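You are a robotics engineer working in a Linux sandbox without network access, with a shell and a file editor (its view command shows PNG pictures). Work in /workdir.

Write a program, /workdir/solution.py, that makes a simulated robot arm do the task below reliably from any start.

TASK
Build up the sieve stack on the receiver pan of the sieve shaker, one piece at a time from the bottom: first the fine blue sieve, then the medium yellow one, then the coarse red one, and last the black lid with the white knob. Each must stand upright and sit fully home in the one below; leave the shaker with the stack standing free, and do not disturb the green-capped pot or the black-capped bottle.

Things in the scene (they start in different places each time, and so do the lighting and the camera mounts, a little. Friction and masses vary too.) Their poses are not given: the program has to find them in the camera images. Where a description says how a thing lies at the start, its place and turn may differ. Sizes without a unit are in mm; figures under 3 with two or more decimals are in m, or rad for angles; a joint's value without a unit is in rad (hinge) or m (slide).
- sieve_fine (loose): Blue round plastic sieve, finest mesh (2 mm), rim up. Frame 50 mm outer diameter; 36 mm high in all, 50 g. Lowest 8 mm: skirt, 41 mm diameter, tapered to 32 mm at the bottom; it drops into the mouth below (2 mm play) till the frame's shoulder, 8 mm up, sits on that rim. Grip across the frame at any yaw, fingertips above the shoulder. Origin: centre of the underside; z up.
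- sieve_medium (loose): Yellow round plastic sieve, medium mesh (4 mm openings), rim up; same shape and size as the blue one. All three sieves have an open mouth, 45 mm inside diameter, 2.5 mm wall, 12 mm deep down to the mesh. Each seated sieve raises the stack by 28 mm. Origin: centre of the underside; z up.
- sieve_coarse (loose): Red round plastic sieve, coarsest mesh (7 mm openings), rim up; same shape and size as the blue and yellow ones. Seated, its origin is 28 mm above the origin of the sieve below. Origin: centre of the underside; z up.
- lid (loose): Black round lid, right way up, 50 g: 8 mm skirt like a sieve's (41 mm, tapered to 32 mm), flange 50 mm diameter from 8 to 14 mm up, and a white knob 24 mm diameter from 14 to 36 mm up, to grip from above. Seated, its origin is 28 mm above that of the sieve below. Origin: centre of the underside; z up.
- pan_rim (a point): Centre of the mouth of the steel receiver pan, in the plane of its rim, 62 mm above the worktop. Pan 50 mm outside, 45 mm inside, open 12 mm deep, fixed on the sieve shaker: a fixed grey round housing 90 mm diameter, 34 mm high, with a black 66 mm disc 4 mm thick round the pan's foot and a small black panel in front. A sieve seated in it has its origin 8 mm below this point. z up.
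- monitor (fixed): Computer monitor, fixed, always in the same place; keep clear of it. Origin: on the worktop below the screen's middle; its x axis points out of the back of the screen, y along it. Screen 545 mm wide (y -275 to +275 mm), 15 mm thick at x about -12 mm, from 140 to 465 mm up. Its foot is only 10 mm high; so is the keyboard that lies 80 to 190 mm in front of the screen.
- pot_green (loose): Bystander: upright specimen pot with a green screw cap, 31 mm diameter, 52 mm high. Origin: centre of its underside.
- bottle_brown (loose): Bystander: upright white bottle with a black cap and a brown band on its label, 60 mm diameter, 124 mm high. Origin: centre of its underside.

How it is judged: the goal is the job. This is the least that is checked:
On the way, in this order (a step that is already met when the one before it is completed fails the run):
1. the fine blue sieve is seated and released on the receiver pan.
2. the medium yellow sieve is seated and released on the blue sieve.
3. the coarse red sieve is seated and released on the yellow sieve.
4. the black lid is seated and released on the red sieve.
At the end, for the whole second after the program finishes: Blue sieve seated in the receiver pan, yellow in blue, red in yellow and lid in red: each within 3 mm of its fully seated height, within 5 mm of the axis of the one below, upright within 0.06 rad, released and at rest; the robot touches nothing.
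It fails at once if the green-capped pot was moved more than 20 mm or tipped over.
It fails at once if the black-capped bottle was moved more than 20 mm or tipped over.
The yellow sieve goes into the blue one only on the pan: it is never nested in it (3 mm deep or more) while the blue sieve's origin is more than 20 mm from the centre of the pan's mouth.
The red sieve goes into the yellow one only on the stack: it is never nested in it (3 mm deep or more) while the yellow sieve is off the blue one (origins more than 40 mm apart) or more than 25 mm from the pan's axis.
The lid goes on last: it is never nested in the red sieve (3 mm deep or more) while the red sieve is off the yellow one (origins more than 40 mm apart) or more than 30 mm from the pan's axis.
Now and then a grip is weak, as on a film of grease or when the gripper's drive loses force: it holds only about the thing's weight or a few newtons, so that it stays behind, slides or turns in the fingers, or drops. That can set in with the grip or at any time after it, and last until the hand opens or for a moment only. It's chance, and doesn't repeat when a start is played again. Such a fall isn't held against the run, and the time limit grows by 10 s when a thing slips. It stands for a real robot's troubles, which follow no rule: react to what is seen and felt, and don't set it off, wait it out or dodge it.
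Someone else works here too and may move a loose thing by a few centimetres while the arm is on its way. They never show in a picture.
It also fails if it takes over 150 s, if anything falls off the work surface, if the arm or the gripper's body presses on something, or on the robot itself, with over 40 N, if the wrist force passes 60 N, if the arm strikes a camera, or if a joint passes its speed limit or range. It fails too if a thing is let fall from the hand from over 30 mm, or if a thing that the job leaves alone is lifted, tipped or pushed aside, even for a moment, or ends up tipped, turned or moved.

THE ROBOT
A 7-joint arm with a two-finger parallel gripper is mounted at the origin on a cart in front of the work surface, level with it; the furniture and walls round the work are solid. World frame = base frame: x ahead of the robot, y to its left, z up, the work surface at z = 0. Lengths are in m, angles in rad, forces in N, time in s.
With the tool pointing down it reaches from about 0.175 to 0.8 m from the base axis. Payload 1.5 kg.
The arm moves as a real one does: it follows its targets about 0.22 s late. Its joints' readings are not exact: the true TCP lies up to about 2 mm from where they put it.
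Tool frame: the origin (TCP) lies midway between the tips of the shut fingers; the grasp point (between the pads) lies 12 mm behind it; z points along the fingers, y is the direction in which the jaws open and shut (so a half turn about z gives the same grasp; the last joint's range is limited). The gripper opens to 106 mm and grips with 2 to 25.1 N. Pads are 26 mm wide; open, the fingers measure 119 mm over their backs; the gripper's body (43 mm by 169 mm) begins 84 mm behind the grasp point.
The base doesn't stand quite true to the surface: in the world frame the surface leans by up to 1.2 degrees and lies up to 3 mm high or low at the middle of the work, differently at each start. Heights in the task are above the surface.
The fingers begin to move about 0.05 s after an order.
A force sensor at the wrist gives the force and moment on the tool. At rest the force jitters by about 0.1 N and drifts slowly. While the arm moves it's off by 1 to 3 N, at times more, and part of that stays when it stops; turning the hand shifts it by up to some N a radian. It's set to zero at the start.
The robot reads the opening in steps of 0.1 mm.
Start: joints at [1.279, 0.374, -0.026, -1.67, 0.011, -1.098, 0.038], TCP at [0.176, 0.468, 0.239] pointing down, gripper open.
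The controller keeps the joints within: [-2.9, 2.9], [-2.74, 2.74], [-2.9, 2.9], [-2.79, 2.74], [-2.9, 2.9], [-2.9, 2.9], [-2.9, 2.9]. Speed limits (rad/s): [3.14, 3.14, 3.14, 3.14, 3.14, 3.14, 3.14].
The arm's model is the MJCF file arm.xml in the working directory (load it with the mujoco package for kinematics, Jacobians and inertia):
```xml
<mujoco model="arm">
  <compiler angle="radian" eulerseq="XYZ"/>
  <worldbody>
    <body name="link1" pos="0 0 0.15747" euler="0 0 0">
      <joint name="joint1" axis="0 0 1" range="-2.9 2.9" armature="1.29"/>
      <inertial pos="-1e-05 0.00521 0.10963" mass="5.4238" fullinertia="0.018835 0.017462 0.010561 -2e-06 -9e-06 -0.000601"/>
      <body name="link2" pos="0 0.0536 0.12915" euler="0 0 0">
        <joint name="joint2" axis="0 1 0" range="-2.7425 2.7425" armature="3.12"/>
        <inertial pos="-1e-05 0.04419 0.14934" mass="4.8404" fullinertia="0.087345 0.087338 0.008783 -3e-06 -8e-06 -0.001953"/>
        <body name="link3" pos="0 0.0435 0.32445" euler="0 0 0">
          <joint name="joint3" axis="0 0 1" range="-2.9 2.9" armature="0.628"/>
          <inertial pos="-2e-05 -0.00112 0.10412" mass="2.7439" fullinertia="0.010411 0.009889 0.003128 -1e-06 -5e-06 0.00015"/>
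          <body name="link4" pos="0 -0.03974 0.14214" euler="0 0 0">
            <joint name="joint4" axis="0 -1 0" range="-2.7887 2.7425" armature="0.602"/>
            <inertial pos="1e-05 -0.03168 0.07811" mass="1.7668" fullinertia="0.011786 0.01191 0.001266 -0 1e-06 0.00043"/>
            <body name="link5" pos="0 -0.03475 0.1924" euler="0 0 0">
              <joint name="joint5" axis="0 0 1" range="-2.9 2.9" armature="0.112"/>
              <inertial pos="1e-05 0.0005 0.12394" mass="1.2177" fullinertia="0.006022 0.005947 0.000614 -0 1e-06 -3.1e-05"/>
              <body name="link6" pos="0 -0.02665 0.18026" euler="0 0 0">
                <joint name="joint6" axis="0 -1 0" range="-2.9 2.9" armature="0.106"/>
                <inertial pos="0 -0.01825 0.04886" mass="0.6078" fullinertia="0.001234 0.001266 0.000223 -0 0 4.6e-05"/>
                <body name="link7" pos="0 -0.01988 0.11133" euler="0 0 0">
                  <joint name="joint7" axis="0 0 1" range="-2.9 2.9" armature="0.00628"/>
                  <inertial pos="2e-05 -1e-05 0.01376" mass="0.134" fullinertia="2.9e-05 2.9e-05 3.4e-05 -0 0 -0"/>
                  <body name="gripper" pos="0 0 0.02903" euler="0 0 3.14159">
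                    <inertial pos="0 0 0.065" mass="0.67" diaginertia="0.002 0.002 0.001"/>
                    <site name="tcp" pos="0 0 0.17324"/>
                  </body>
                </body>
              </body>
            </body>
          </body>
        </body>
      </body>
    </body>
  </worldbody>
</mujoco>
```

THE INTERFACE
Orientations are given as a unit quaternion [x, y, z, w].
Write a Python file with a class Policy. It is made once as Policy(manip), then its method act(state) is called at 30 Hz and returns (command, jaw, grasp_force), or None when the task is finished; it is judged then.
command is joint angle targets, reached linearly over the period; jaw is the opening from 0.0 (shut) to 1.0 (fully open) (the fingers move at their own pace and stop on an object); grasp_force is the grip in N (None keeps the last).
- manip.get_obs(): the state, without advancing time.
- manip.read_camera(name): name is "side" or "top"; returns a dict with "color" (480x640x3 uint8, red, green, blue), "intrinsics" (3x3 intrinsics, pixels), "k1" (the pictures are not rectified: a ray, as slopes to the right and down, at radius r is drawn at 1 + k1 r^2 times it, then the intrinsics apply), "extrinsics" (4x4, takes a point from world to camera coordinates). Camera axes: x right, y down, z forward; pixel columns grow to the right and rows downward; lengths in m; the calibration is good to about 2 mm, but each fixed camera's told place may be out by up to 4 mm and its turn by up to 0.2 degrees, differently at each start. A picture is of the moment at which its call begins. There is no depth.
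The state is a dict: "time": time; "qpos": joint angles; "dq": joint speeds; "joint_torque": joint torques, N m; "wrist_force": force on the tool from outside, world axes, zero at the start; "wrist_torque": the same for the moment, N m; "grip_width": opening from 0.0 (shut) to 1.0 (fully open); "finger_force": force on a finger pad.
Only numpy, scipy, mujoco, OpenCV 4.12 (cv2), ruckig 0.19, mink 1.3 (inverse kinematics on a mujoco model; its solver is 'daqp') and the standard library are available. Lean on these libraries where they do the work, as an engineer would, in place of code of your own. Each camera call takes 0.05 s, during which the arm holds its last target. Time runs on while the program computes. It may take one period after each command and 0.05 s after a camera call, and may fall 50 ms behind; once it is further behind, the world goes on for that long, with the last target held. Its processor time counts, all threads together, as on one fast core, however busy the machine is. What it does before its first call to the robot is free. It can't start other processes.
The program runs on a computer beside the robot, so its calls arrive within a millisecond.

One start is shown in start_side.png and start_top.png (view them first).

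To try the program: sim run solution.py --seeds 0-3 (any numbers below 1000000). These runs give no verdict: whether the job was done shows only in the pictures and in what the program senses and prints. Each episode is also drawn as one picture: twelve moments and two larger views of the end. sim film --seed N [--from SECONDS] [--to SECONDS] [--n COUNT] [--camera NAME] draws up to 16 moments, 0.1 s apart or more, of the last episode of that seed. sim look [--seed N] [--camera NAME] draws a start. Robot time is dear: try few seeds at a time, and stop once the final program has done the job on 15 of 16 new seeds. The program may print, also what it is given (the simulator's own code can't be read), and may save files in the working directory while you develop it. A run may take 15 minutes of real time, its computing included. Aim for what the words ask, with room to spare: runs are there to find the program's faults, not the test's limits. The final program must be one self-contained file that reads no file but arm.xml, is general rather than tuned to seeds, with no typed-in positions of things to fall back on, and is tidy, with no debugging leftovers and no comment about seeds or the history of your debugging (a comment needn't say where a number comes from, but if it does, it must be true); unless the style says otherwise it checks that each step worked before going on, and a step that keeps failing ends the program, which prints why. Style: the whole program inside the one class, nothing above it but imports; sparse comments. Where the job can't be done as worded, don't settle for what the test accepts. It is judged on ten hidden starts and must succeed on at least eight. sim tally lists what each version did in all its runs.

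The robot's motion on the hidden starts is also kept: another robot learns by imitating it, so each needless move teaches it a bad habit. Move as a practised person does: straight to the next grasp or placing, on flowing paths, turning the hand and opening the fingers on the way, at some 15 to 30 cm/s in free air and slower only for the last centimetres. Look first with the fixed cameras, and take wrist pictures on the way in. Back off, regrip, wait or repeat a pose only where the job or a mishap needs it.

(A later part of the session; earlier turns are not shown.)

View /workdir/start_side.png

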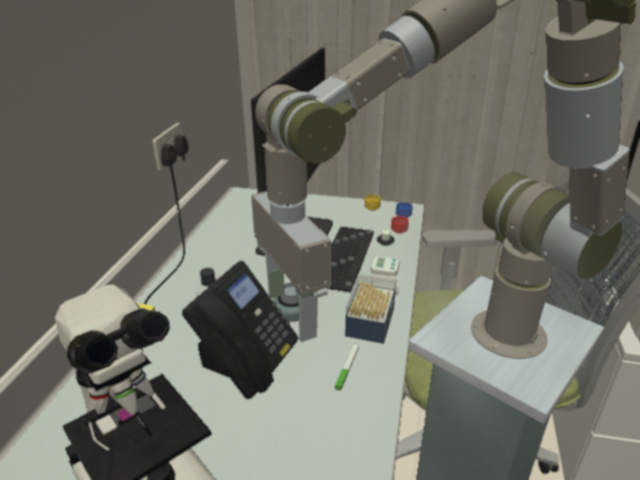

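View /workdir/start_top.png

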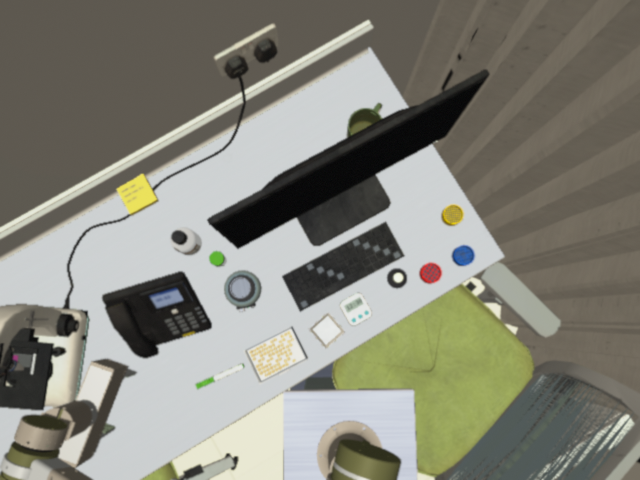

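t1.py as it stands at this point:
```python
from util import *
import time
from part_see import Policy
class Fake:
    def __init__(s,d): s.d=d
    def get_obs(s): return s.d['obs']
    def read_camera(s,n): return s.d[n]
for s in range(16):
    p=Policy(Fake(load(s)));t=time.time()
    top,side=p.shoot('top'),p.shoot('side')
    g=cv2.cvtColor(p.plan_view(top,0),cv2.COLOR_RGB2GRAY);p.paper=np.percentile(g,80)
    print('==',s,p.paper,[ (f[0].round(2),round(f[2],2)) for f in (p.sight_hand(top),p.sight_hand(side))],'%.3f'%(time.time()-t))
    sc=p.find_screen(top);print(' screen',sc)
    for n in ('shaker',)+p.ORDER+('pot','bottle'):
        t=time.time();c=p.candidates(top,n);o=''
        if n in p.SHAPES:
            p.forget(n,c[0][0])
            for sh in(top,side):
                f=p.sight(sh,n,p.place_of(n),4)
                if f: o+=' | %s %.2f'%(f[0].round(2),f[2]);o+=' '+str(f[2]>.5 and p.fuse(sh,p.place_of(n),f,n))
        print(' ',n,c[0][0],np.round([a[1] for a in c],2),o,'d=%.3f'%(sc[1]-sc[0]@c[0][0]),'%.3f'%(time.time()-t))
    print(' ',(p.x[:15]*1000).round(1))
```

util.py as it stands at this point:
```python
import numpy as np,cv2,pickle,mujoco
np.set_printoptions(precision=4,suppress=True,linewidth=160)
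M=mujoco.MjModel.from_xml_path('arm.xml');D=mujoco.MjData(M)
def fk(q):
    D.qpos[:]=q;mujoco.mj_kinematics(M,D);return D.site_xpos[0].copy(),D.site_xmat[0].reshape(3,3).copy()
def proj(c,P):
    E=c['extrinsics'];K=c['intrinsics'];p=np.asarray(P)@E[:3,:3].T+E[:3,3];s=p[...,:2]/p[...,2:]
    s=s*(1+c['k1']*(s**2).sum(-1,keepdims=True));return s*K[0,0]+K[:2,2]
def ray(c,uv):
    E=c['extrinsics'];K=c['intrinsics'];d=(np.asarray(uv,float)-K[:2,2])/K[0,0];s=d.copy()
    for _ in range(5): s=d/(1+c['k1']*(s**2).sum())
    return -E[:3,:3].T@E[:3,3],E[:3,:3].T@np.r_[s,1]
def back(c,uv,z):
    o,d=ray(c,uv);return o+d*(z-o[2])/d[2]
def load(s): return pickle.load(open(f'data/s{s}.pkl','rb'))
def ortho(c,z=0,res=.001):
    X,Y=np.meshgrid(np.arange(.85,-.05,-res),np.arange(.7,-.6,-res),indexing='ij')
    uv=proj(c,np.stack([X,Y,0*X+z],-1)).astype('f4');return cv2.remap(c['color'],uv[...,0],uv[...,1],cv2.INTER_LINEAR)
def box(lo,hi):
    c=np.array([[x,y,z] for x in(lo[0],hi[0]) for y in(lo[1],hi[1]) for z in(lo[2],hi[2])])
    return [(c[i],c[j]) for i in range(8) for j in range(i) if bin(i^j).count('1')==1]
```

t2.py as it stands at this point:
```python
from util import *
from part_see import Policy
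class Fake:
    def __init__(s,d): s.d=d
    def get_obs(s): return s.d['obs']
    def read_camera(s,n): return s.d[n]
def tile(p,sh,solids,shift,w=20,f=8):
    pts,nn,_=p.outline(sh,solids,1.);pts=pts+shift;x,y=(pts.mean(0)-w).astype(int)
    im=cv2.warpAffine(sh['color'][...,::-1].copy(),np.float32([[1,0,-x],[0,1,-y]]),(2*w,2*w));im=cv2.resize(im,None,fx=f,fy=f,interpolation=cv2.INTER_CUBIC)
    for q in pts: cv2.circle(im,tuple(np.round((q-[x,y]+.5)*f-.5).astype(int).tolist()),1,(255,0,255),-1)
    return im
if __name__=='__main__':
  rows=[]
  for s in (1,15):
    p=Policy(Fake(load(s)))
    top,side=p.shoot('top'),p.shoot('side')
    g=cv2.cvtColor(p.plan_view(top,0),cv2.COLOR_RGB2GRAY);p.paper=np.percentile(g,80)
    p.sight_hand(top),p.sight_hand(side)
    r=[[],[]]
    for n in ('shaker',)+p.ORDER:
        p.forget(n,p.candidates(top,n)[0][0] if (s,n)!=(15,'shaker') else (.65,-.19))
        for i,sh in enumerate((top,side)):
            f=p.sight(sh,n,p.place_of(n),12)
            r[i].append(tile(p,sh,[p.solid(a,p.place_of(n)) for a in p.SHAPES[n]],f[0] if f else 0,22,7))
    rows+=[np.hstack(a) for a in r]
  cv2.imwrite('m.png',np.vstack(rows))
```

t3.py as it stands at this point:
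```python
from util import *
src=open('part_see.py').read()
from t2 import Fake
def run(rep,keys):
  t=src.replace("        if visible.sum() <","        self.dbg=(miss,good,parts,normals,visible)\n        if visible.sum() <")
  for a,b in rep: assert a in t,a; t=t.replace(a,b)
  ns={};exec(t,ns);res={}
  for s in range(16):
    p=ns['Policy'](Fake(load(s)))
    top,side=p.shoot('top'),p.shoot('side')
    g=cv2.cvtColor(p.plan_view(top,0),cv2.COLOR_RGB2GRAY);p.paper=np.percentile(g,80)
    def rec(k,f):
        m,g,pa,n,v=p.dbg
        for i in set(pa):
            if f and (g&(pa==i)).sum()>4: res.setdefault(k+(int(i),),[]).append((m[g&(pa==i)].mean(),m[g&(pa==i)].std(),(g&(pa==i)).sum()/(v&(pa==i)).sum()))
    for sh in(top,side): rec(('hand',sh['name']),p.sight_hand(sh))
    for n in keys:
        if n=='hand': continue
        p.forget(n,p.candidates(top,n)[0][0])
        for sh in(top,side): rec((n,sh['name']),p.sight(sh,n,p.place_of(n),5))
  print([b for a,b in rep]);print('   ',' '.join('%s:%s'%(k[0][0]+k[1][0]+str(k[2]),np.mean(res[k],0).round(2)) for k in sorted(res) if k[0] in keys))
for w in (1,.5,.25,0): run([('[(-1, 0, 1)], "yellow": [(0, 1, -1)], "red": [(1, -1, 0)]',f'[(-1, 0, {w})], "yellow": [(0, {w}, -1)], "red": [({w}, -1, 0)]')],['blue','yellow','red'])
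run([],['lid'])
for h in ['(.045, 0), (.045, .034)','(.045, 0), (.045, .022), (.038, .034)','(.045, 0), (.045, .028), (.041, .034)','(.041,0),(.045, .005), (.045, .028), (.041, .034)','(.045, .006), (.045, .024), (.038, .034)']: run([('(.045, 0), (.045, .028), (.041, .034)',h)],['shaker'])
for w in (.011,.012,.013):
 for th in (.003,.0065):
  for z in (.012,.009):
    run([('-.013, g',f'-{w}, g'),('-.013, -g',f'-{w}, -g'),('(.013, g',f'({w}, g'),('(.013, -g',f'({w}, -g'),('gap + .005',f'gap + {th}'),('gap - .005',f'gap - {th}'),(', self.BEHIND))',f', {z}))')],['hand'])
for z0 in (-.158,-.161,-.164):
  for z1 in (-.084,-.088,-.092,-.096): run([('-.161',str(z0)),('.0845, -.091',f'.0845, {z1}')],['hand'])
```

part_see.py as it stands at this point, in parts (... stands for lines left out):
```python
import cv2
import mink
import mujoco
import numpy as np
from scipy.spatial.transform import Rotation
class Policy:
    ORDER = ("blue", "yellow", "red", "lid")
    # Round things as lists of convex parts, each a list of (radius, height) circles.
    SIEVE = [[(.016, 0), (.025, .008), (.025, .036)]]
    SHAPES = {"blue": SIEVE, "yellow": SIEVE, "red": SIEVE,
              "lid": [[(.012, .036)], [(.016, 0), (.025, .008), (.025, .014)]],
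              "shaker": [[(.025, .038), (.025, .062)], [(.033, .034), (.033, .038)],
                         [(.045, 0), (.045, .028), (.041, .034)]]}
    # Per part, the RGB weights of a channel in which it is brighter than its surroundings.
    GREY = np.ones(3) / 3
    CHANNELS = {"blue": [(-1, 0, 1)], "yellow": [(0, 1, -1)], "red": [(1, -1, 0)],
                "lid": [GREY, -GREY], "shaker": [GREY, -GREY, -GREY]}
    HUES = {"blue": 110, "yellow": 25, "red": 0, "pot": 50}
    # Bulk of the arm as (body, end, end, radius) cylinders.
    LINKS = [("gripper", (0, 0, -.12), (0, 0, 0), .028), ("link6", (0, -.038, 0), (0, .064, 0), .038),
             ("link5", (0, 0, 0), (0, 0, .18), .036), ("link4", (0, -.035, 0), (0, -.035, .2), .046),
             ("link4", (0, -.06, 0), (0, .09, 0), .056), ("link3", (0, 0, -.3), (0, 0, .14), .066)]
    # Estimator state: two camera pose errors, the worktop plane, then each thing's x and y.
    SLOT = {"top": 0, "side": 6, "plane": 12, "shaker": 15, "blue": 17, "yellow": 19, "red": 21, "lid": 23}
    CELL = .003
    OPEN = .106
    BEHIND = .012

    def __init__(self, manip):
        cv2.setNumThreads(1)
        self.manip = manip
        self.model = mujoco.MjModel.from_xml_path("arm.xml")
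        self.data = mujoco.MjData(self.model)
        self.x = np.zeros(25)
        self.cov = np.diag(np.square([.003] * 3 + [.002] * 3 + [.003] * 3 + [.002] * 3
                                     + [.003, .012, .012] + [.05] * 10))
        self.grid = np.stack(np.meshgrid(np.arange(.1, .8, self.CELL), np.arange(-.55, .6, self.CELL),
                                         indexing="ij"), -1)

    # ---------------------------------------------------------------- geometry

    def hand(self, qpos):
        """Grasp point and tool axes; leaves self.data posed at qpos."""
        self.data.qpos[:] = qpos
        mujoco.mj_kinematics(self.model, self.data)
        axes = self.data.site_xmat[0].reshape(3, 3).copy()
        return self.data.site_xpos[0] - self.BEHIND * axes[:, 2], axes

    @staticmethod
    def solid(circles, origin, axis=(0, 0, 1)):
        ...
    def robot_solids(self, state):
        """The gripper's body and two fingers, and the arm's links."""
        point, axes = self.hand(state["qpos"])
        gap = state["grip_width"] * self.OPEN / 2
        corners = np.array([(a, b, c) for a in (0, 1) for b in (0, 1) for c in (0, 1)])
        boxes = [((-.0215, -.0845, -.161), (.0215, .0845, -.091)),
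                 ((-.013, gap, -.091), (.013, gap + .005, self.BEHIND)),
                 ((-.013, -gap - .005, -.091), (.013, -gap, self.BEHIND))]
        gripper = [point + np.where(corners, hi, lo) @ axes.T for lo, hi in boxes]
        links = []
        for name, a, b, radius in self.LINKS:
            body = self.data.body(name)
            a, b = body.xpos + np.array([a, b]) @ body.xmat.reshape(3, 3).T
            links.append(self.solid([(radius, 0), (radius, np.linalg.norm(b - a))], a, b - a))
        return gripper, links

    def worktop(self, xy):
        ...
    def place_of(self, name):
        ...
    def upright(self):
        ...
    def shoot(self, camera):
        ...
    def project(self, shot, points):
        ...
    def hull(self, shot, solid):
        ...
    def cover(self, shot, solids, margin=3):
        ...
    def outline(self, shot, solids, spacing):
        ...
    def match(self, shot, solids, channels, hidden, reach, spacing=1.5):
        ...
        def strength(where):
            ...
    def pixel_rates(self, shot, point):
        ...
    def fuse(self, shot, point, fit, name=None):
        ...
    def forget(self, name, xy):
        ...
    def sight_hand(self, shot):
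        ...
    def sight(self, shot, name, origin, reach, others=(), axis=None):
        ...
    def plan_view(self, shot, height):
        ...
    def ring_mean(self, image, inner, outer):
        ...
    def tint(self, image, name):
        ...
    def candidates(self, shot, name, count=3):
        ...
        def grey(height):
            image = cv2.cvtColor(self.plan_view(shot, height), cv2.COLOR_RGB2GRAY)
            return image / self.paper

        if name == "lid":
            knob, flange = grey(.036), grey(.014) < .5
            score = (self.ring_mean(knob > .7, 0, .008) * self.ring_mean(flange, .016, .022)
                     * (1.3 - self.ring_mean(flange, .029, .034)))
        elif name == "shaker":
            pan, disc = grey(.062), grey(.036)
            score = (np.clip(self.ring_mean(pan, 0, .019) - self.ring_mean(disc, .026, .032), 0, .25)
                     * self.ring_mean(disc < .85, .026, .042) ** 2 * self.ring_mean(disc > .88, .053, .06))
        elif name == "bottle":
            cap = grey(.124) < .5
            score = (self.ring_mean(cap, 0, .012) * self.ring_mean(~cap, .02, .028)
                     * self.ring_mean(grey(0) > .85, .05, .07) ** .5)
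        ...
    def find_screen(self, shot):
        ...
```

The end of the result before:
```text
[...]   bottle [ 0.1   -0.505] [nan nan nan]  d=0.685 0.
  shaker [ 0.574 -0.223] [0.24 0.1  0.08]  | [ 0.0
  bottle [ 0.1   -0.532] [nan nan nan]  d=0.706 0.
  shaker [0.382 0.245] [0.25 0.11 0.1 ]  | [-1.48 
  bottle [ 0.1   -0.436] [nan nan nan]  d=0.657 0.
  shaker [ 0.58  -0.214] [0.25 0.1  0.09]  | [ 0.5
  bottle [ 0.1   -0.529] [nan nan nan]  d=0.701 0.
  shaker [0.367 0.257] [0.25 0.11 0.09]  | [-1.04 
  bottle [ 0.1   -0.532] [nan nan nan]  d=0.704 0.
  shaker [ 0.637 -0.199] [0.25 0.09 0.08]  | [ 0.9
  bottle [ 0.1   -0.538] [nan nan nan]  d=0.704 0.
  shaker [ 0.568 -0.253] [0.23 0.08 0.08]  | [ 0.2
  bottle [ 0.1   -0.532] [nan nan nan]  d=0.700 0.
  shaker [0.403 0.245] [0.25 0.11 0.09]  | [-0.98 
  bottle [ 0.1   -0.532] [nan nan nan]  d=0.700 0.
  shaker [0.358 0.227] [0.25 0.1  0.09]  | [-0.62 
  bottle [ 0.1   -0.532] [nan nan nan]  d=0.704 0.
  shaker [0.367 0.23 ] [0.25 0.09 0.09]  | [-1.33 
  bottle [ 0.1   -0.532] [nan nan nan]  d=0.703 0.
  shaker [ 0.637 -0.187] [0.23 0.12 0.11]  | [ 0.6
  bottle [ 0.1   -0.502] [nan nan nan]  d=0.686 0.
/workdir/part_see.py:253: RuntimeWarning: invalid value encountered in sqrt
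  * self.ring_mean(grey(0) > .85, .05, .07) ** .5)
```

```bash
cd /workdir; python - <<'E'
s=open('part_see.py').read()
s=s.replace('[(-1, 0, 1)], "yellow": [(0, 1, -1)], "red": [(1, -1, 0)]','[(-1, 0, .4)], "yellow": [(0, .4, -1)], "red": [(.4, -1, 0)]')
s=s.replace("self.ring_mean(grey(0) > .85, .05, .07) ** .5)","(.5 + self.ring_mean(grey(0) > .85, .05, .07)))")
s=s.replace('(.045, 0), (.045, .028), (.041, .034)','(.043, 0), (.045, .004), (.045, .025), (.039, .034)')
s=s.replace("gap + .005","gap + .0065").replace("gap - .005","gap - .0065")
open('part_see.py','w').write(s)
E
python t1.py | grep -E "bottle" | cut -c1-50
python - <<'E'
from util import *
from t2 import *
out=[]
for s in (4,9):
  p=Policy(Fake(load(s)))
  top,side=p.shoot('top'),p.shoot('side')
  g=cv2.cvtColor(p.plan_view(top,0),cv2.COLOR_RGB2GRAY);p.paper=np.percentile(g,80)
  row=[]
  for sh in (top,side):
    p.sight_hand(sh);sh['color']=((sh['color']/255)**1.6*255*1.3).clip(0,255).astype('u1')
    row.append(tile(p,sh,sh['gripper'],0,75,6))
  out.append(np.hstack(row))
cv2.imwrite('m.png',np.vstack(out))
E
```

View /workdir/m.png

```text
  bottle [0.577 0.416] [1.44 0.97 0.97]  d=-0.165 
  bottle [0.544 0.368] [1.32 1.13 1.08]  d=-0.111 
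  bottle [0.565 0.44 ] [1.41 1.21 1.06]  d=-0.165 
  bottle [0.508 0.428] [1.42 0.99 0.88]  d=-0.112 
  bottle [0.565 0.383] [1.35 1.06 1.  ]  d=-0.137 
  bottle [0.595 0.404] [1.4  1.07 0.97]  d=-0.176 
  bottle [0.547 0.356] [1.23 0.94 0.89]  d=-0.106 
  bottle [0.565 0.437] [1.43 1.03 0.96]  d=-0.164 
  bottle [0.565 0.41 ] [1.45 0.99 0.96]  d=-0.150 
  bottle [0.571 0.431] [1.42 1.19 0.96]  d=-0.164 
  bottle [0.541 0.389] [1.39 0.95 0.94]  d=-0.118 
  bottle [0.529 0.443] [1.44 1.22 0.89]  d=-0.136 
  bottle [0.553 0.395] [1.36 1.01 0.94]  d=-0.135 
  bottle [0.562 0.362] [1.27 0.88 0.87]  d=-0.123 
  bottle [0.565 0.428] [1.42 1.04 0.9 ]  d=-0.160 
  bottle [0.586 0.389] [1.31 0.9  0.89]  d=-0.160
```

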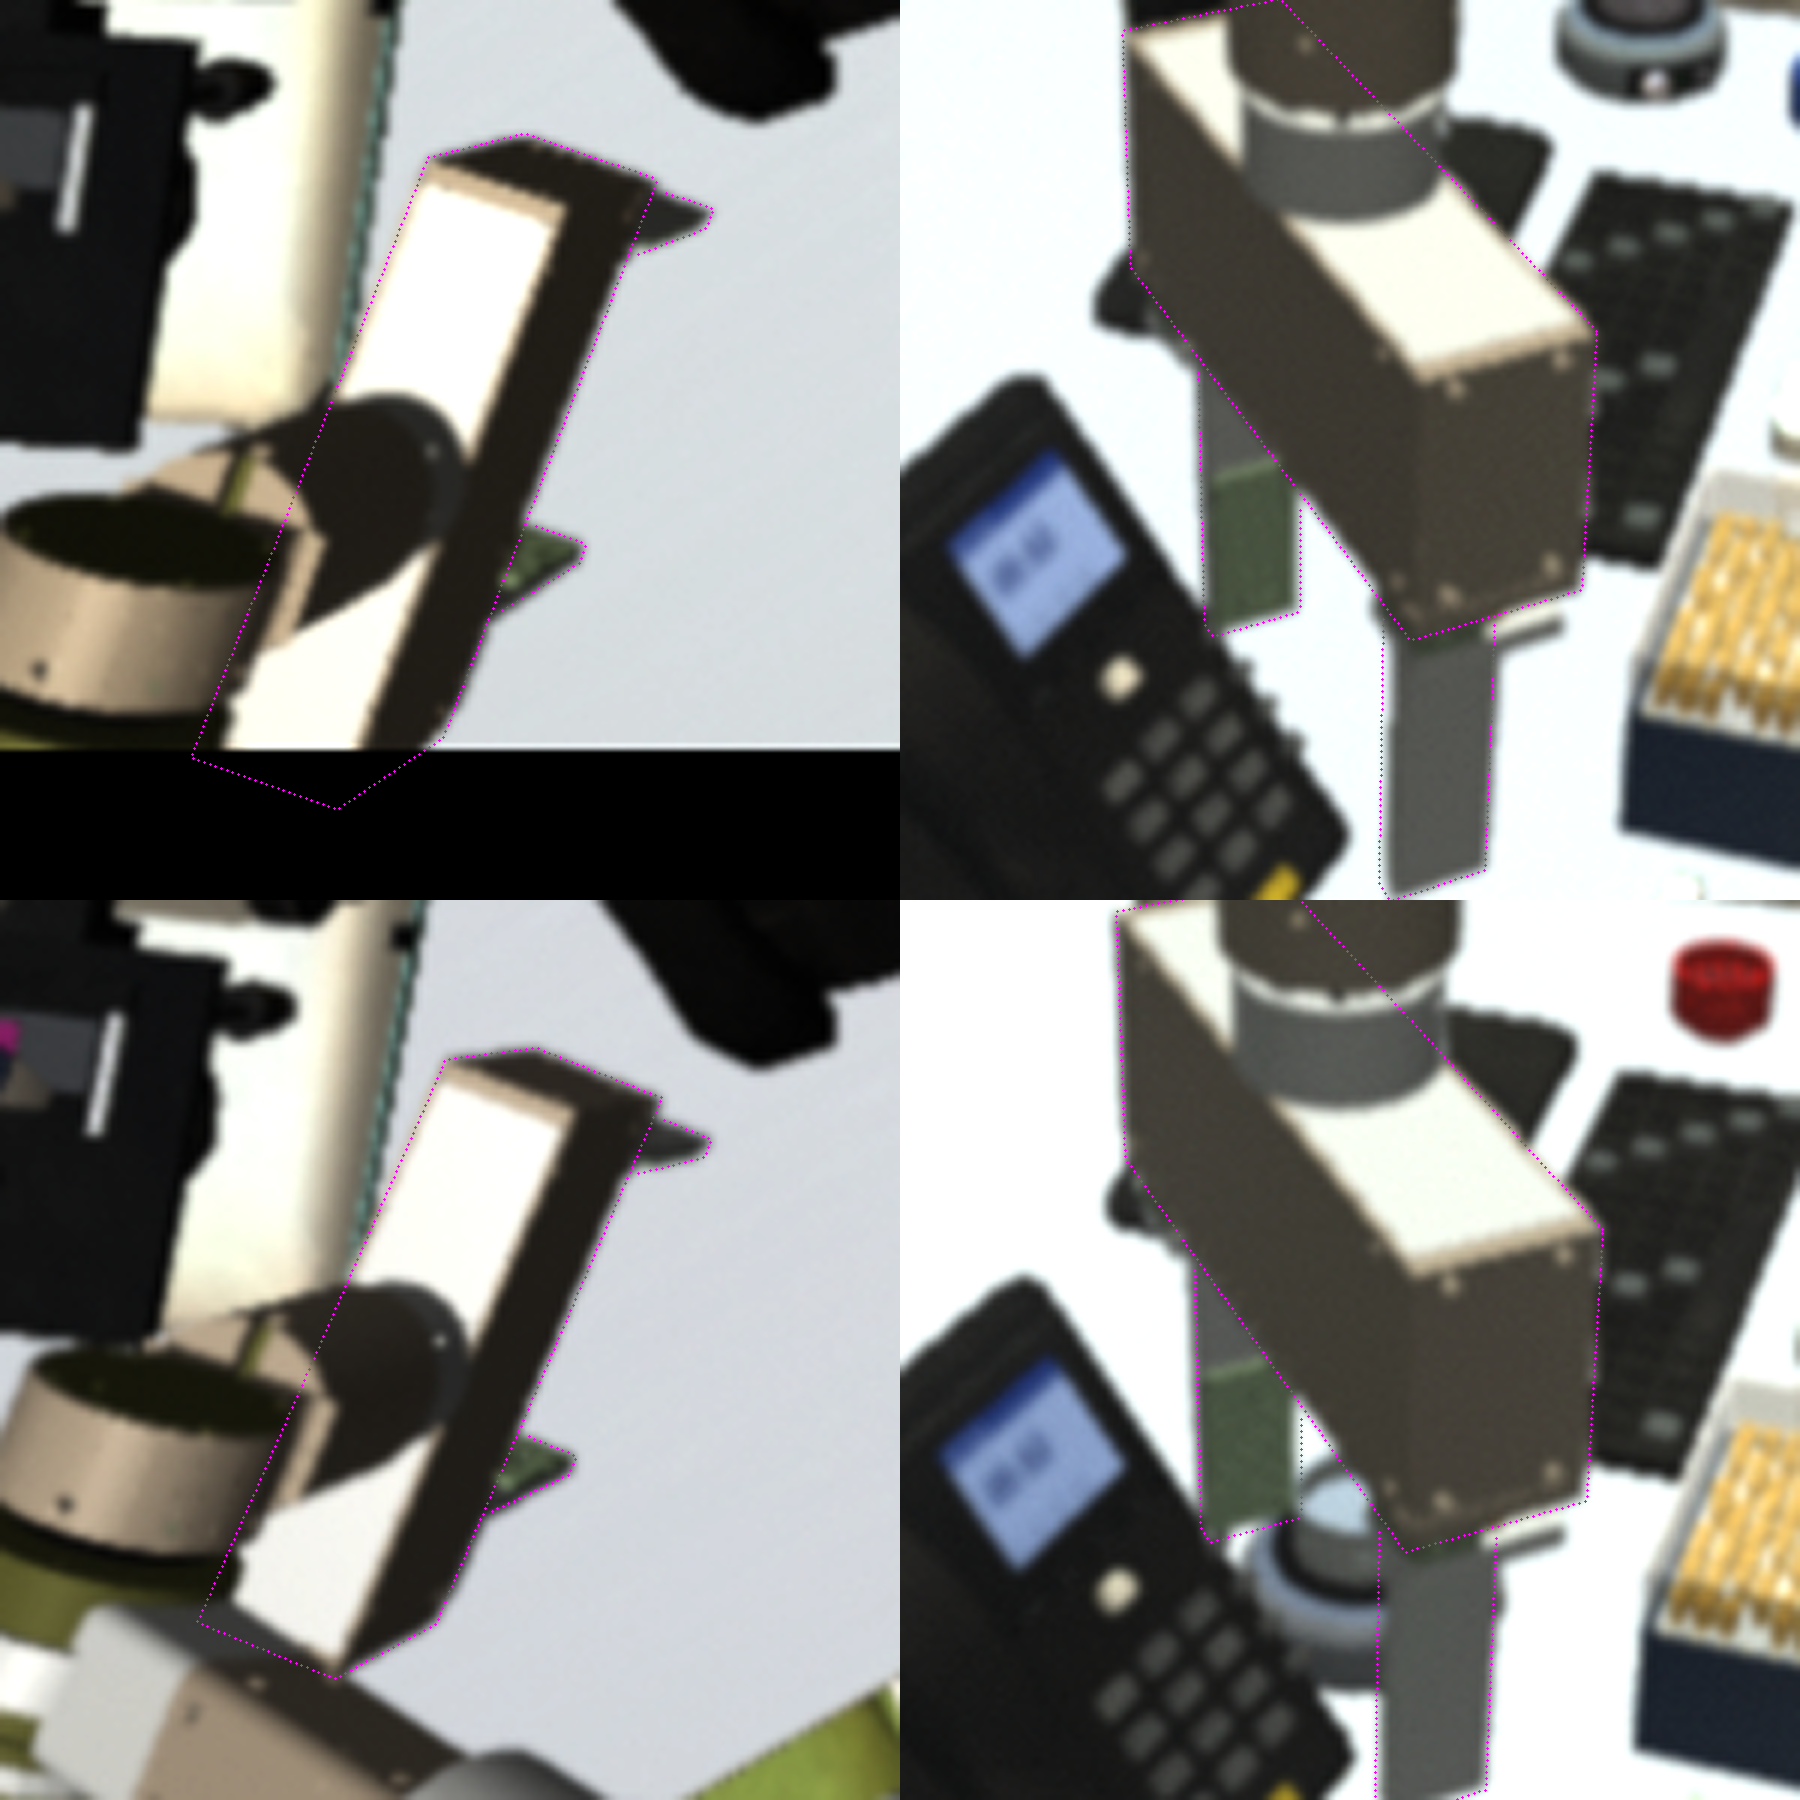

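```bash
cd /workdir; python - <<'E'
s=open('part_see.py').read()
s=s.replace('''                                         indexing="ij"), -1)
''','''                                         indexing="ij"), -1)
        self.arm = mink.Configuration(self.model)
        self.tool_task = mink.FrameTask("tcp", "site", position_cost=1, orientation_cost=.3)
        self.posture_task = mink.PostureTask(self.model, cost=[0, 0, .02, 0, 0, 0, 0])
        self.posture_task.set_target(np.zeros(7))
        self.limits = [mink.ConfigurationLimit(self.model)]
        self.stack = []
        self.script = self.run()

    def act(self, state):
        self.state = state
        return next(self.script, None)
''')
s+='''
    # ---------------------------------------------------------------- motion
    # A pose is the grasp point, the heading of the jaw axis and the hand's tilt about that axis.

    @staticmethod
    def axes_of(yaw, tilt):
        jaw = np.stack([np.cos(yaw), np.sin(yaw), 0 * yaw], -1)
        across = np.stack([-np.sin(yaw), np.cos(yaw), 0 * yaw], -1)
        along = np.sin(tilt)[..., None] * across - np.cos(tilt)[..., None] * np.array([0, 0, 1])
        return np.stack([np.cross(jaw, along), jaw, along], -1)

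    def point(self):
        return self.hand(self.state["qpos"])[0]

    def halt(self, pose):
        self.route = []
        self.lead = np.array(pose)
        self.trail = np.tile(self.lead, (len(self.BLEND), 1))
        self.pose = self.lead.copy()

    def tick(self):
        """One control period: a lead point runs along the route and is smoothed into the target."""
        time = self.PERIOD
        while self.route and time > 0:
            goal, speed = self.route[0]
            step = goal - self.lead
            needed = max(np.linalg.norm(step[:3]) / speed, abs(step[3]) / 1.3, abs(step[4]) / .7, 1e-9)
            self.lead = self.lead + step * min(time / needed, 1)
            if needed <= time:
                self.route.pop(0)
            time -= needed
        self.trail = np.vstack([self.trail[1:], self.lead])
        self.pose = self.BLEND @ self.trail
        axes = self.axes_of(self.pose[3], self.pose[4])
        self.tool_task.set_target(mink.SE3.from_rotation_and_translation(
            mink.SO3.from_matrix(axes), self.pose[:3] + self.trim + self.BEHIND * axes[:, 2]))
        for _ in range(2):
            rate = mink.solve_ik(self.arm, [self.tool_task, self.posture_task], 1, "daqp", 1e-5, limits=self.limits)
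            self.arm.integrate_inplace(np.clip(rate, -.04, .04), 1)
        yield self.arm.q, float(np.clip(self.gap / self.OPEN, 0, 1)), self.GRIP

    def wait(self, seconds):
        for _ in range(round(seconds / self.PERIOD)):
            yield from self.tick()

    def follow(self):
        while self.route or np.abs(self.pose - self.lead).max() > 1e-6:
            yield from self.tick()

    def run(self):
        self.arm.update(self.state["qpos"])
        point, axes = self.hand(self.state["qpos"])
        self.halt(np.r_[point, np.arctan2(axes[1, 1], axes[0, 1]), 0])
        self.gap = self.OPEN
        self.trim = np.zeros(3)
        top, side = self.shoot("top"), self.shoot("side")
        self.paper = np.percentile(cv2.cvtColor(self.plan_view(top, 0), cv2.COLOR_RGB2GRAY), 80)
        self.sight_hand(top), self.sight_hand(side)
        for n in ("shaker",) + self.ORDER:
            self.forget(n, self.candidates(top, n)[0][0])
            for sh in (top, side):
                f = self.sight(sh, n, self.place_of(n), 4)
                if f and f[2] > .7:
                    self.fuse(sh, self.place_of(n), f, n)
        def look(n):
            for c in ("top", "side"):
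                sh = self.shoot(c)
                h = self.sight_hand(sh)
                f = self.sight(sh, n, self.place_of(n), 4)
                if f and f[2] > .7:
                    self.fuse(sh, self.place_of(n), f, n)
                print("%.2f" % self.state["time"], c, n, h and (h[0].round(2), round(h[2], 2)), f and (f[0].round(2), round(f[2], 2)), self.place_of(n).round(4), self.place_of("shaker").round(4))
        for i, n in enumerate(self.ORDER):
            yaw = (-1.08, -1.5, -1.3, -.9)[i]
            h = .031 if n == "lid" else .027
            self.gap = .056 if n == "lid" else .076
            p = self.place_of(n)
            self.route = [(np.r_[(p[:2] + self.lead[:2]) / 2, self.lead[2], (yaw + self.lead[3]) / 2, 0], .25), (np.r_[p + [0, 0, .09], yaw, 0], .25)]
            yield from self.wait(1.2)
            look(n)
            yield from self.follow()
            yield from self.wait(.6)
            look(n)
            p = self.place_of(n)
            self.route = [(np.r_[p + [0, 0, h], yaw, 0], .08)]
            yield from self.follow()
            yield from self.wait(.5)
            print("err", self.point() - self.pose[:3])
            self.gap = 0
            yield from self.wait(.7)
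            look(n)
            seat = self.place_of("shaker") + self.upright() * (.054 + .028 * i) + [0, 0, h]
            self.route = [(np.r_[p + [0, 0, h + .07], yaw, 0], .15), (np.r_[(p[:2] + seat[:2]) / 2, seat[2] + .045, yaw, 0], .25), (np.r_[seat + [0, 0, .045], yaw, 0], .25), (np.r_[seat + [0, 0, .018], yaw, 0], .08)]
            yield from self.follow()
            yield from self.wait(.5)
            print("err", self.point() - self.pose[:3])
            look("shaker")
            seat = self.place_of("shaker") + self.upright() * (.054 + .028 * i) + [0, 0, h]
            f0 = self.state["wrist_force"].copy()
            self.route = [(np.r_[seat + [0, 0, -.006], yaw, 0], .02)]
            for _ in range(60):
                yield from self.tick()
                if self.state["wrist_force"][2] - f0[2] > 3:
                    break
            print("touch", self.point() - seat, self.pose[:3] - seat, self.state["wrist_force"] - f0)
            self.halt(self.pose)
            yield from self.wait(.5)
            print("held", self.point() - seat, self.state["wrist_force"] - f0)
            self.gap = .076
            yield from self.wait(.4)
            self.route = [(self.lead + [0, 0, .05, 0, 0], .12)]
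            yield from self.follow()
            look("shaker")
'''
s=s.replace("    BEHIND = .012\n","    BEHIND = .012\n    PERIOD = 1 / 30\n    GRIP = 15.\n    BLEND = np.bartlett(13)[1:-1] / 6\n")
open('exp.py','w').write(s)
E
cat > mk.py <<'E'
import sys
src=open(sys.argv[1]).read()
src+='''

import pickle, os, time as _t
_P = Policy
class _M:
    def __init__(s, m): s.m = m; s.shots = []
    def get_obs(s):
        s.o = s.m.get_obs(); return s.o
    def read_camera(s, n):
        r = s.m.read_camera(n); s.shots.append((n, s.o, r)); return r
class Policy(_P):
    def __init__(s, m):
        s._m = _M(m); s._log = []
        np.set_printoptions(precision=4, suppress=True, linewidth=200, legacy="1.25")
        _P.__init__(s, s._m)
    def act(s, st):
        t = _t.process_time(); r = None
        try:
            r = _P.act(s, st)
        finally:
            s._log.append((st, r, getattr(s, "pose", None), _t.process_time() - t))
            if r is None or st["time"] > 140:
                os.makedirs("logs", exist_ok=True)
                n = "%.5f" % abs(s._m.shots[0][2]["extrinsics"][0, 3])
                pickle.dump((s._log, s._m.shots, s.x), open(f"logs/{n}.pkl", "wb")); print("log", n); r = None
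        return r
'''
open('dev.py','w').write(src)
E
python mk.py exp.py; sim run dev.py --seeds 0-1
```

```text
seed 0: ran (45.68 s, 0.15 s of it while the program computed)
  peaks (forces smoothed over 0.04 s; joint_speed as a share of its limit): {'wrist_N': 14.55, 'joint_speed': 0.24}
  printed:
    1.38 top blue (array([ 0.24, -0.5 ]), 0.82) (array([-0.07, -0.01]), 1.0) [ 0.4269 -0.2277 -0.0013] [ 0.5631 -0.1899 -0.0005]
    1.38 side blue (array([-0.2,  0.6]), 0.7) (array([-0.05, -0.  ]), 1.0) [ 0.4266 -0.2277 -0.0003] [ 0.5629 -0.19    0.0006]
    4.35 top blue None None [ 0.4266 -0.2277 -0.0003] [ 0.5629 -0.19    0.0006]
    4.35 side blue (array([0.47, 2.11]), 0.68) (array([-0.02, -0.03]), 1.0) [ 0.4271 -0.227   0.0036] [ 0.5631 -0.1892  0.0043]
    err [ 0.0001 -0.0001  0.0002]
    6.72 top blue (array([ 0.93, -0.39]), 1.0) None [ 0.4262 -0.2251  0.0046] [ 0.5618 -0.1875  0.0053]
    6.72 side blue (array([0.27, 0.2 ]), 0.67) (array([ 0.1 , -0.18]), 1.0) [ 0.4263 -0.225   0.005 ] [ 0.562  -0.1874  0.0056]
    err [-0.0001 -0.0002  0.0002]
    9.05 top shaker (array([0.3 , 0.35]), 0.52) None [ 0.5621 -0.1872  0.0056] [ 0.5621 -0.1872  0.0056]
    9.05 side shaker (array([-0.36,  0.93]), 0.57) (array([-0.11, -0.17]), 0.83) [ 0.562  -0.1871  0.0065] [ 0.562  -0.1871  0.0065]
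    touch [ 0.     -0.0001 -0.0026] [ 0.     -0.     -0.0057] [-0.03    0.8683  5.442 ]
    held [ 0.0008 -0.0005 -0.0027] [-2.0049  1.6463 11.5461]
    12.18 top shaker (array([0.29, 0.37]), 0.62) None [ 0.5621 -0.187   0.0065] [ 0.5621 -0.187   0.0065]
    12.18 side shaker (array([ 0.08, -1.26]), 0.61) (array([-0.08, -0.08]), 0.75) [ 0.5623 -0.1872  0.0054] [ 0.5623 -0.1872  0.0054]
    13.48 top yellow (array([0.14, 0.06]), 0.85) None [ 0.4963 -0.28    0.0048] [ 0.5623 -0.1871  0.0054]
    13.48 side yellow (array([ 0.08, -0.9 ]), 0.74) (array([-0.01,  0.33]), 1.0) [ 0.4964 -0.2802  0.0036] [ 0.5625 -0.1873  0.0045]
    14.18 top yellow (array([0.11, 0.01]), 0.86) None [ 0.4964 -0.2801  0.0036] [ 0.5625 -0.1872  0.0046]
    14.18 side yellow (array([ 0.1 , -0.73]), 0.74) (array([-0.02,  0.23]), 1.0) [ 0.4964 -0.2802  0.0029] [ 0.5626 -0.1873  0.004 ]
    err [0.0002 0.0001 0.0002]
    16.65 top yellow (array([0.07, 0.1 ]), 0.66) None [ 0.4965 -0.2802  0.0029] [ 0.5626 -0.1873  0.004 ]
    16.65 side yellow (array([ 0.03, -0.11]), 0.77) None [ 0.4965 -0.2802  0.0028] [ 0.5626 -0.1873  0.0039]
    err [ 0.     -0.0002  0.0002]
    18.95 top shaker (array([ 0.01, -0.02]), 0.83) None [ 0.5626 -0.1873  0.0039] [ 0.5626 -0.1873  0.0039]
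    18.95 side shaker (array([-0.19, -0.05]), 0.64) (array([-0.07, -0.04]), 0.75) [ 0.5626 -0.1873  0.004 ] [ 0.5626 -0.1873  0.004 ]
    touch [0.0001 0.     0.0012] [ 0.      0.     -0.0033] [-0.9339  0.1643  4.366 ]
    held [ 0.0014 -0.0007  0.001 ] [-2.4051  1.4308 14.9827]
    21.95 top shaker (array([-0.02, -0.06]), 0.84) None [ 0.5626 -0.1873  0.004 ] [ 0.5626 -0.1873  0.004 ]
    21.95 side shaker (array([-0.17,  0.03]), 0.69) (array([-0.06, -0.03]), 0.75) [ 0.5626 -0.1873  0.004 ] [ 0.5626 -0.1873  0.004 ]
    23.25 top red (array([ 0.2 , -0.18]), 0.83) None [ 0.4135 -0.1137  0.0037] [ 0.5626 -0.1873  0.004 ]
    23.25 side red (array([-0.06, -0.99]), 0.81) (array([0.06, 0.03]), 1.0) [ 0.4135 -0.1138  0.0033] [ 0.5627 -0.1873  0.0037]
    23.95 top red (array([ 0.18, -0.07]), 0.83) None [ 0.4135 -0.1138  0.0034] [ 0.5626 -0.1873  0.0037]
    23.95 side red (array([-0.04, -0.88]), 0.8) (array([0.03, 0.03]), 1.0) [ 0.4135 -0.1138  0.0031] [ 0.5627 -0.1874  0.0034]
    err [0.0002 0.0001 0.0002]
    26.38 top red (array([0.15, 0.06]), 0.89) None [ 0.4135 -0.1138  0.0031] [ 0.5627 -0.1873  0.0034]
    26.38 side red (array([-0.07,  0.01]), 0.6) (array([ 0.03, -0.06]), 1.0) [ 0.4135 -0.1138  0.0031] [ 0.5627 -0.1873  0.0034]
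    err [ 0.0002 -0.0001  0.0004]
    28.95 top shaker (array([-0.2 ,  0.01]), 0.78) None [ 0.5627 -0.1874  0.0034] [ 0.5627 -0.1874  0.0034]
    28.95 side shaker (array([ 0.13, -0.04]), 0.67) (array([-0.06, -0.02]), 0.75) [ 0.5627 -0.1873  0.0034] [ 0.5627 -0.1873  0.0034]
    touch [ 0.0004 -0.0002 -0.0014] [-0.      0.     -0.0056] [-0.6076  0.079   4.3133]
    held [ 0.001  -0.0006 -0.0016] [-2.6375  1.4385 14.1194]
    32.12 top shaker (array([ 0.03, -0.12]), 0.68) None [ 0.5627 -0.1873  0.0034] [ 0.5627 -0.1873  0.0034]
    32.12 side shaker (array([-0.12, -0.24]), 0.65) (array([-0.04, -0.02]), 0.75) [ 0.5627 -0.1873  0.0033] [ 0.5627 -0.1873  0.0033]
    33.42 top lid (array([ 0.1 , -0.15]), 0.93) (array([ 0.01, -0.02]), 1.0) [0.3895 0.2078 0.0059] [ 0.5627 -0.1873  0.0033]
    33.42 side lid (array([-0.09, -0.52]), 0.67) (array([-0.01,  0.06]), 0.92) [0.3895 0.2079 0.0057] [ 0.5627 -0.1874  0.0033]
    35.05 top lid (array([0.49, 0.42]), 0.79) (array([-0.05, -0.05]), 1.0) [0.3896 0.208  0.0057] [ 0.5627 -0.1874  0.0033]
    35.05 side lid (array([-0.11, -0.28]), 0.67) (array([ 0.05, -0.  ]), 0.9) [0.3896 0.208  0.0057] [ 0.5627 -0.1874  0.0032]
    err [0.0001 0.     0.0002]
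    37.45 top lid (array([-2.17,  1.99]), 0.69) None [0.3896 0.208  0.0057] [ 0.5627 -0.1874  0.0032]
    37.45 side lid (array([ 0.12, -0.27]), 0.76) (array([-0.  , -0.05]), 1.0) [0.3896 0.208  0.0055] [ 0.5628 -0.1874  0.0031]
    err [0.0001 0.0001 0.0002]
    41.05 top shaker None None [ 0.5628 -0.1874  0.0031] [ 0.5628 -0.1874  0.0031]
    41.05 side shaker (array([0.36, 0.14]), 0.69) (array([-0.04, -0.02]), 0.75) [ 0.5628 -0.1874  0.0031] [ 0.5628 -0.1874  0.0031]
    touch [-0.0001 -0.0001 -0.0023] [-0.     -0.     -0.0056] [-0.753   0.2108  4.4266]
    held [ 0.0005 -0.0003 -0.0025] [-1.8438  1.4821 10.8961]
    44.22 top shaker None None [ 0.5628 -0.1874  0.0031] [ 0.5628 -0.1874  0.0031]
    44.22 side shaker (array([0.68, 0.35]), 0.52) (array([-0.04, -0.02]), 0.75) [ 0.5628 -0.1873  0.0031] [ 0.5628 -0.1873  0.0031]
    log 0.07655
seed 1: ran (52.98 s, 0.07 s of it while the program computed)
  peaks (forces smoothed over 0.04 s; joint_speed as a share of its limit): {'wrist_N': 26.41, 'joint_speed': 0.25}
  printed:
    1.38 top blue (array([-0.26, -0.27]), 1.0) (array([-0.07,  0.12]), 1.0) [ 0.4039 -0.183   0.002 ] [0.3486 0.2445 0.0035]
    1.38 side blue (array([0.15, 0.26]), 0.7) (array([ 0.12, -0.04]), 1.0) [ 0.404  -0.1829  0.0025] [0.3486 0.2445 0.0037]
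    4.11 top blue (array([ 0.73, -0.19]), 0.93) None [ 0.4035 -0.1816  0.0032] [0.3483 0.245  0.0039]
    4.11 side blue (array([0.19, 1.65]), 0.67) (array([ 0.11, -0.11]), 1.0) [ 0.4036 -0.1811  0.0061] [0.3484 0.2449 0.0046]
    err [ 0.0001 -0.      0.0002]
    6.51 top blue (array([0.23, 0.01]), 1.0) None [ 0.4036 -0.1809  0.0062] [0.3483 0.245  0.0046]
    6.51 side blue (array([ 0.34, -0.41]), 0.55) (array([ 0.09, -0.1 ]), 1.0) [ 0.4037 -0.1809  0.006 ] [0.3484 0.2451 0.0047]
    err [ 0.0002 -0.      0.0002]
    9.97 top shaker (array([-0.26, -0.45]), 0.72) (array([0.01, 0.18]), 0.75) [0.3479 0.2449 0.0047] [0.3479 0.2449 0.0047]
    9.97 side shaker (array([-0.08, -0.09]), 0.66) (array([ 0.15, -0.53]), 0.78) [0.3479 0.2447 0.0061] [0.3479 0.2447 0.0061]
    touch [0.0001 0.0003 0.0002] [ 0.0001  0.0001 -0.0039] [-0.5571  0.2178 10.2007]
    held [ 0.0018  0.0008 -0.0001] [-3.711  -1.9116 24.6096]
    12.94 top shaker (array([-0.19, -0.31]), 0.73) (array([-0.04,  0.07]), 0.77) [0.3477 0.2447 0.0061] [0.3477 0.2447 0.0061]
    12.94 side shaker (array([-0.14, -0.55]), 0.64) (array([0.01, 0.08]), 0.76) [0.3477 0.2447 0.0058] [0.3477 0.2447 0.0058]
    14.24 top yellow (array([-0.19, -0.51]), 0.6) (array([0.09, 0.17]), 1.0) [ 0.5999 -0.2445  0.003 ] [0.3476 0.2447 0.0058]
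    14.24 side yellow (array([-0.  , -0.85]), 0.83) (array([-0.06,  0.17]), 1.0) [ 0.6001 -0.2447  0.0019] [0.3475 0.2447 0.0055]
    16.31 top yellow (array([-0.23,  0.82]), 0.84) None [ 0.6007 -0.2451  0.0015] [0.3477 0.2446 0.0054]
    16.31 side yellow (array([-0.04,  0.02]), 0.7) (array([-0.04,  0.1 ]), 1.0) [ 0.6007 -0.2451  0.0014] [0.3477 0.2446 0.0054]
    err [ 0.0001 -0.      0.0002]
    18.77 top yellow (array([-0.14,  0.59]), 0.82) None [ 0.601  -0.2453  0.0013] [0.3478 0.2446 0.0054]
    18.77 side yellow (array([0.04, 0.06]), 0.74) None [ 0.601  -0.2453  0.0013] [0.3478 0.2446 0.0054]
    err [ 0.0002 -0.0002  0.0002]
    22.74 top shaker (array([ 0.06, -0.17]), 0.76) (array([0.29, 0.18]), 0.76) [0.3477 0.2445 0.0054] [0.3477 0.2445 0.0054]
    22.74 side shaker (array([-0.1 ,  0.06]), 0.67) (array([0.03, 0.08]), 0.71) [0.3477 0.2445 0.0054] [0.3477 0.2445 0.0054]
    touch [ 0.0002  0.0001 -0.0008] [ 0.     0.    -0.005] [-1.7463 -0.3808  6.0869]
    held [ 0.0007  0.0003 -0.0011] [-5.8275 -2.0364 25.9996]
    25.84 top shaker (array([-0.01, -0.38]), 0.69) (array([0.28, 0.17]), 0.78) [0.3476 0.2444 0.0054] [0.3476 0.2444 0.0054]
    25.84 side shaker (array([-0.12, -0.02]), 0.76) (array([0.01, 0.05]), 0.71) [0.3475 0.2444 0.0054] [0.3475 0.2444 0.0054]
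    27.14 top red (array([0.13, 0.27]), 0.93) (array([-0.06,  0.04]), 1.0) [ 0.5008 -0.2294  0.0031] [0.3476 0.2444 0.0054]
    27.14 side red (array([-0.05, -0.16]), 0.76) (array([ 0.06, -0.14]), 1.0) [ 0.5008 -0.2294  0.0031] [0.3476 0.2444 0.0054]
    29.01 top red (array([0.07, 0.21]), 0.86) None [ 0.5008 -0.2294  0.0031] [0.3476 0.2444 0.0054]
    29.01 side red (array([ 0.11, -0.78]), 0.86) (array([ 0.05, -0.08]), 1.0) [ 0.5009 -0.2295  0.0027] [0.3476 0.2445 0.0053]
    err [0.0002 0.     0.0002]
    31.44 top red (array([0.13, 0.31]), 0.88) None [ 0.501  -0.2295  0.0027] [0.3476 0.2445 0.0053]
    31.44 side red (array([-0.  , -0.12]), 0.63) None [ 0.501  -0.2295  0.0026] [0.3476 0.2445 0.0053]
    err [ 0.0001 -0.      0.0002]
    35.24 top shaker (array([-0.39, -1.13]), 0.82) (array([-0.  ,  0.12]), 0.77) [0.3474 0.2445 0.0053] [0.3474 0.2445 0.0053]
    35.24 side shaker (array([-0.22,  0.22]), 0.75) (array([-0.02,  0.04]), 0.71) [0.3474 0.2444 0.0054] [0.3474 0.2444 0.0054]
    touch [ 0.0001  0.0001 -0.0012] [ 0.     0.    -0.005] [-0.3055 -0.2963  5.7875]
    held [ 0.0009  0.0003 -0.0015] [-4.2818 -2.1326 21.5891]
    38.34 top shaker (array([-0.32, -0.93]), 0.84) (array([-0.  ,  0.09]), 0.73) [0.3473 0.2444 0.0054] [0.3473 0.2444 0.0054]
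    38.34 side shaker (array([-0.08, -0.02]), 0.76) (array([-0.03,  0.03]), 0.71) [0.3473 0.2444 0.0054] [0.3473 0.2444 0.0054]
    39.64 top lid (array([0.29, 0.32]), 0.61) (array([0.04, 0.03]), 0.97) [ 0.5181 -0.3099  0.0025] [0.3473 0.2444 0.0054]
    39.64 side lid (array([-0.1, -0.6]), 0.66) (array([ 0.09, -0.03]), 0.92) [ 0.5181 -0.31    0.0023] [0.3473 0.2444 0.0055]
    41.88 top lid None (array([0.05, 0.16]), 1.0) [ 0.5181 -0.31    0.0023] [0.3473 0.2444 0.0055]
    41.88 side lid (array([-0.08,  0.16]), 0.61) (array([ 0.06, -0.01]), 0.92) [ 0.518  -0.31    0.0024] [0.3473 0.2444 0.0055]
    err [ 0.0001 -0.0001  0.0002]
    44.27 top lid None None [ 0.518  -0.31    0.0024] [0.3473 0.2444 0.0055]
    44.27 side lid (array([0.06, 4.26]), 0.56) (array([ 0.03, -0.04]), 1.0) [ 0.518  -0.31    0.0024] [0.3473 0.2444 0.0054]
    err [ 0.0001 -0.      0.0002]
    48.44 top shaker (array([-0.15, -0.04]), 0.78) (array([-0.08,  0.07]), 0.79) [0.3473 0.2444 0.0055] [0.3473 0.2444 0.0055]
    48.44 side shaker (array([ 0.11, -0.23]), 0.71) (array([-0.03,  0.03]), 0.71) [0.3473 0.2444 0.0054] [0.3473 0.2444 0.0054]
    touch [ 0.      0.     -0.0017] [ 0.     -0.     -0.0053] [-0.9714 -0.2133  4.65  ]
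    held [ 0.0012  0.0007 -0.0021] [-3.7255 -1.4809 17.6617]
    51.58 top shaker (array([-0.14, -0.02]), 0.76) (array([-0.07,  0.02]), 0.8) [0.3473 0.2444 0.0054] [0.3473 0.2444 0.0054]
    51.58 side shaker (array([0.16, 1.  ]), 0.65) (array([-0.02,  0.02]), 0.71) [0.3473 0.2445 0.0054] [0.3473 0.2445 0.0054]
    log 0.06791
seed 0 drawn, picture: /workdir/pics/film_20_0.png
seed 1 drawn, picture: /workdir/pics/film_20_1.png
2 run
```

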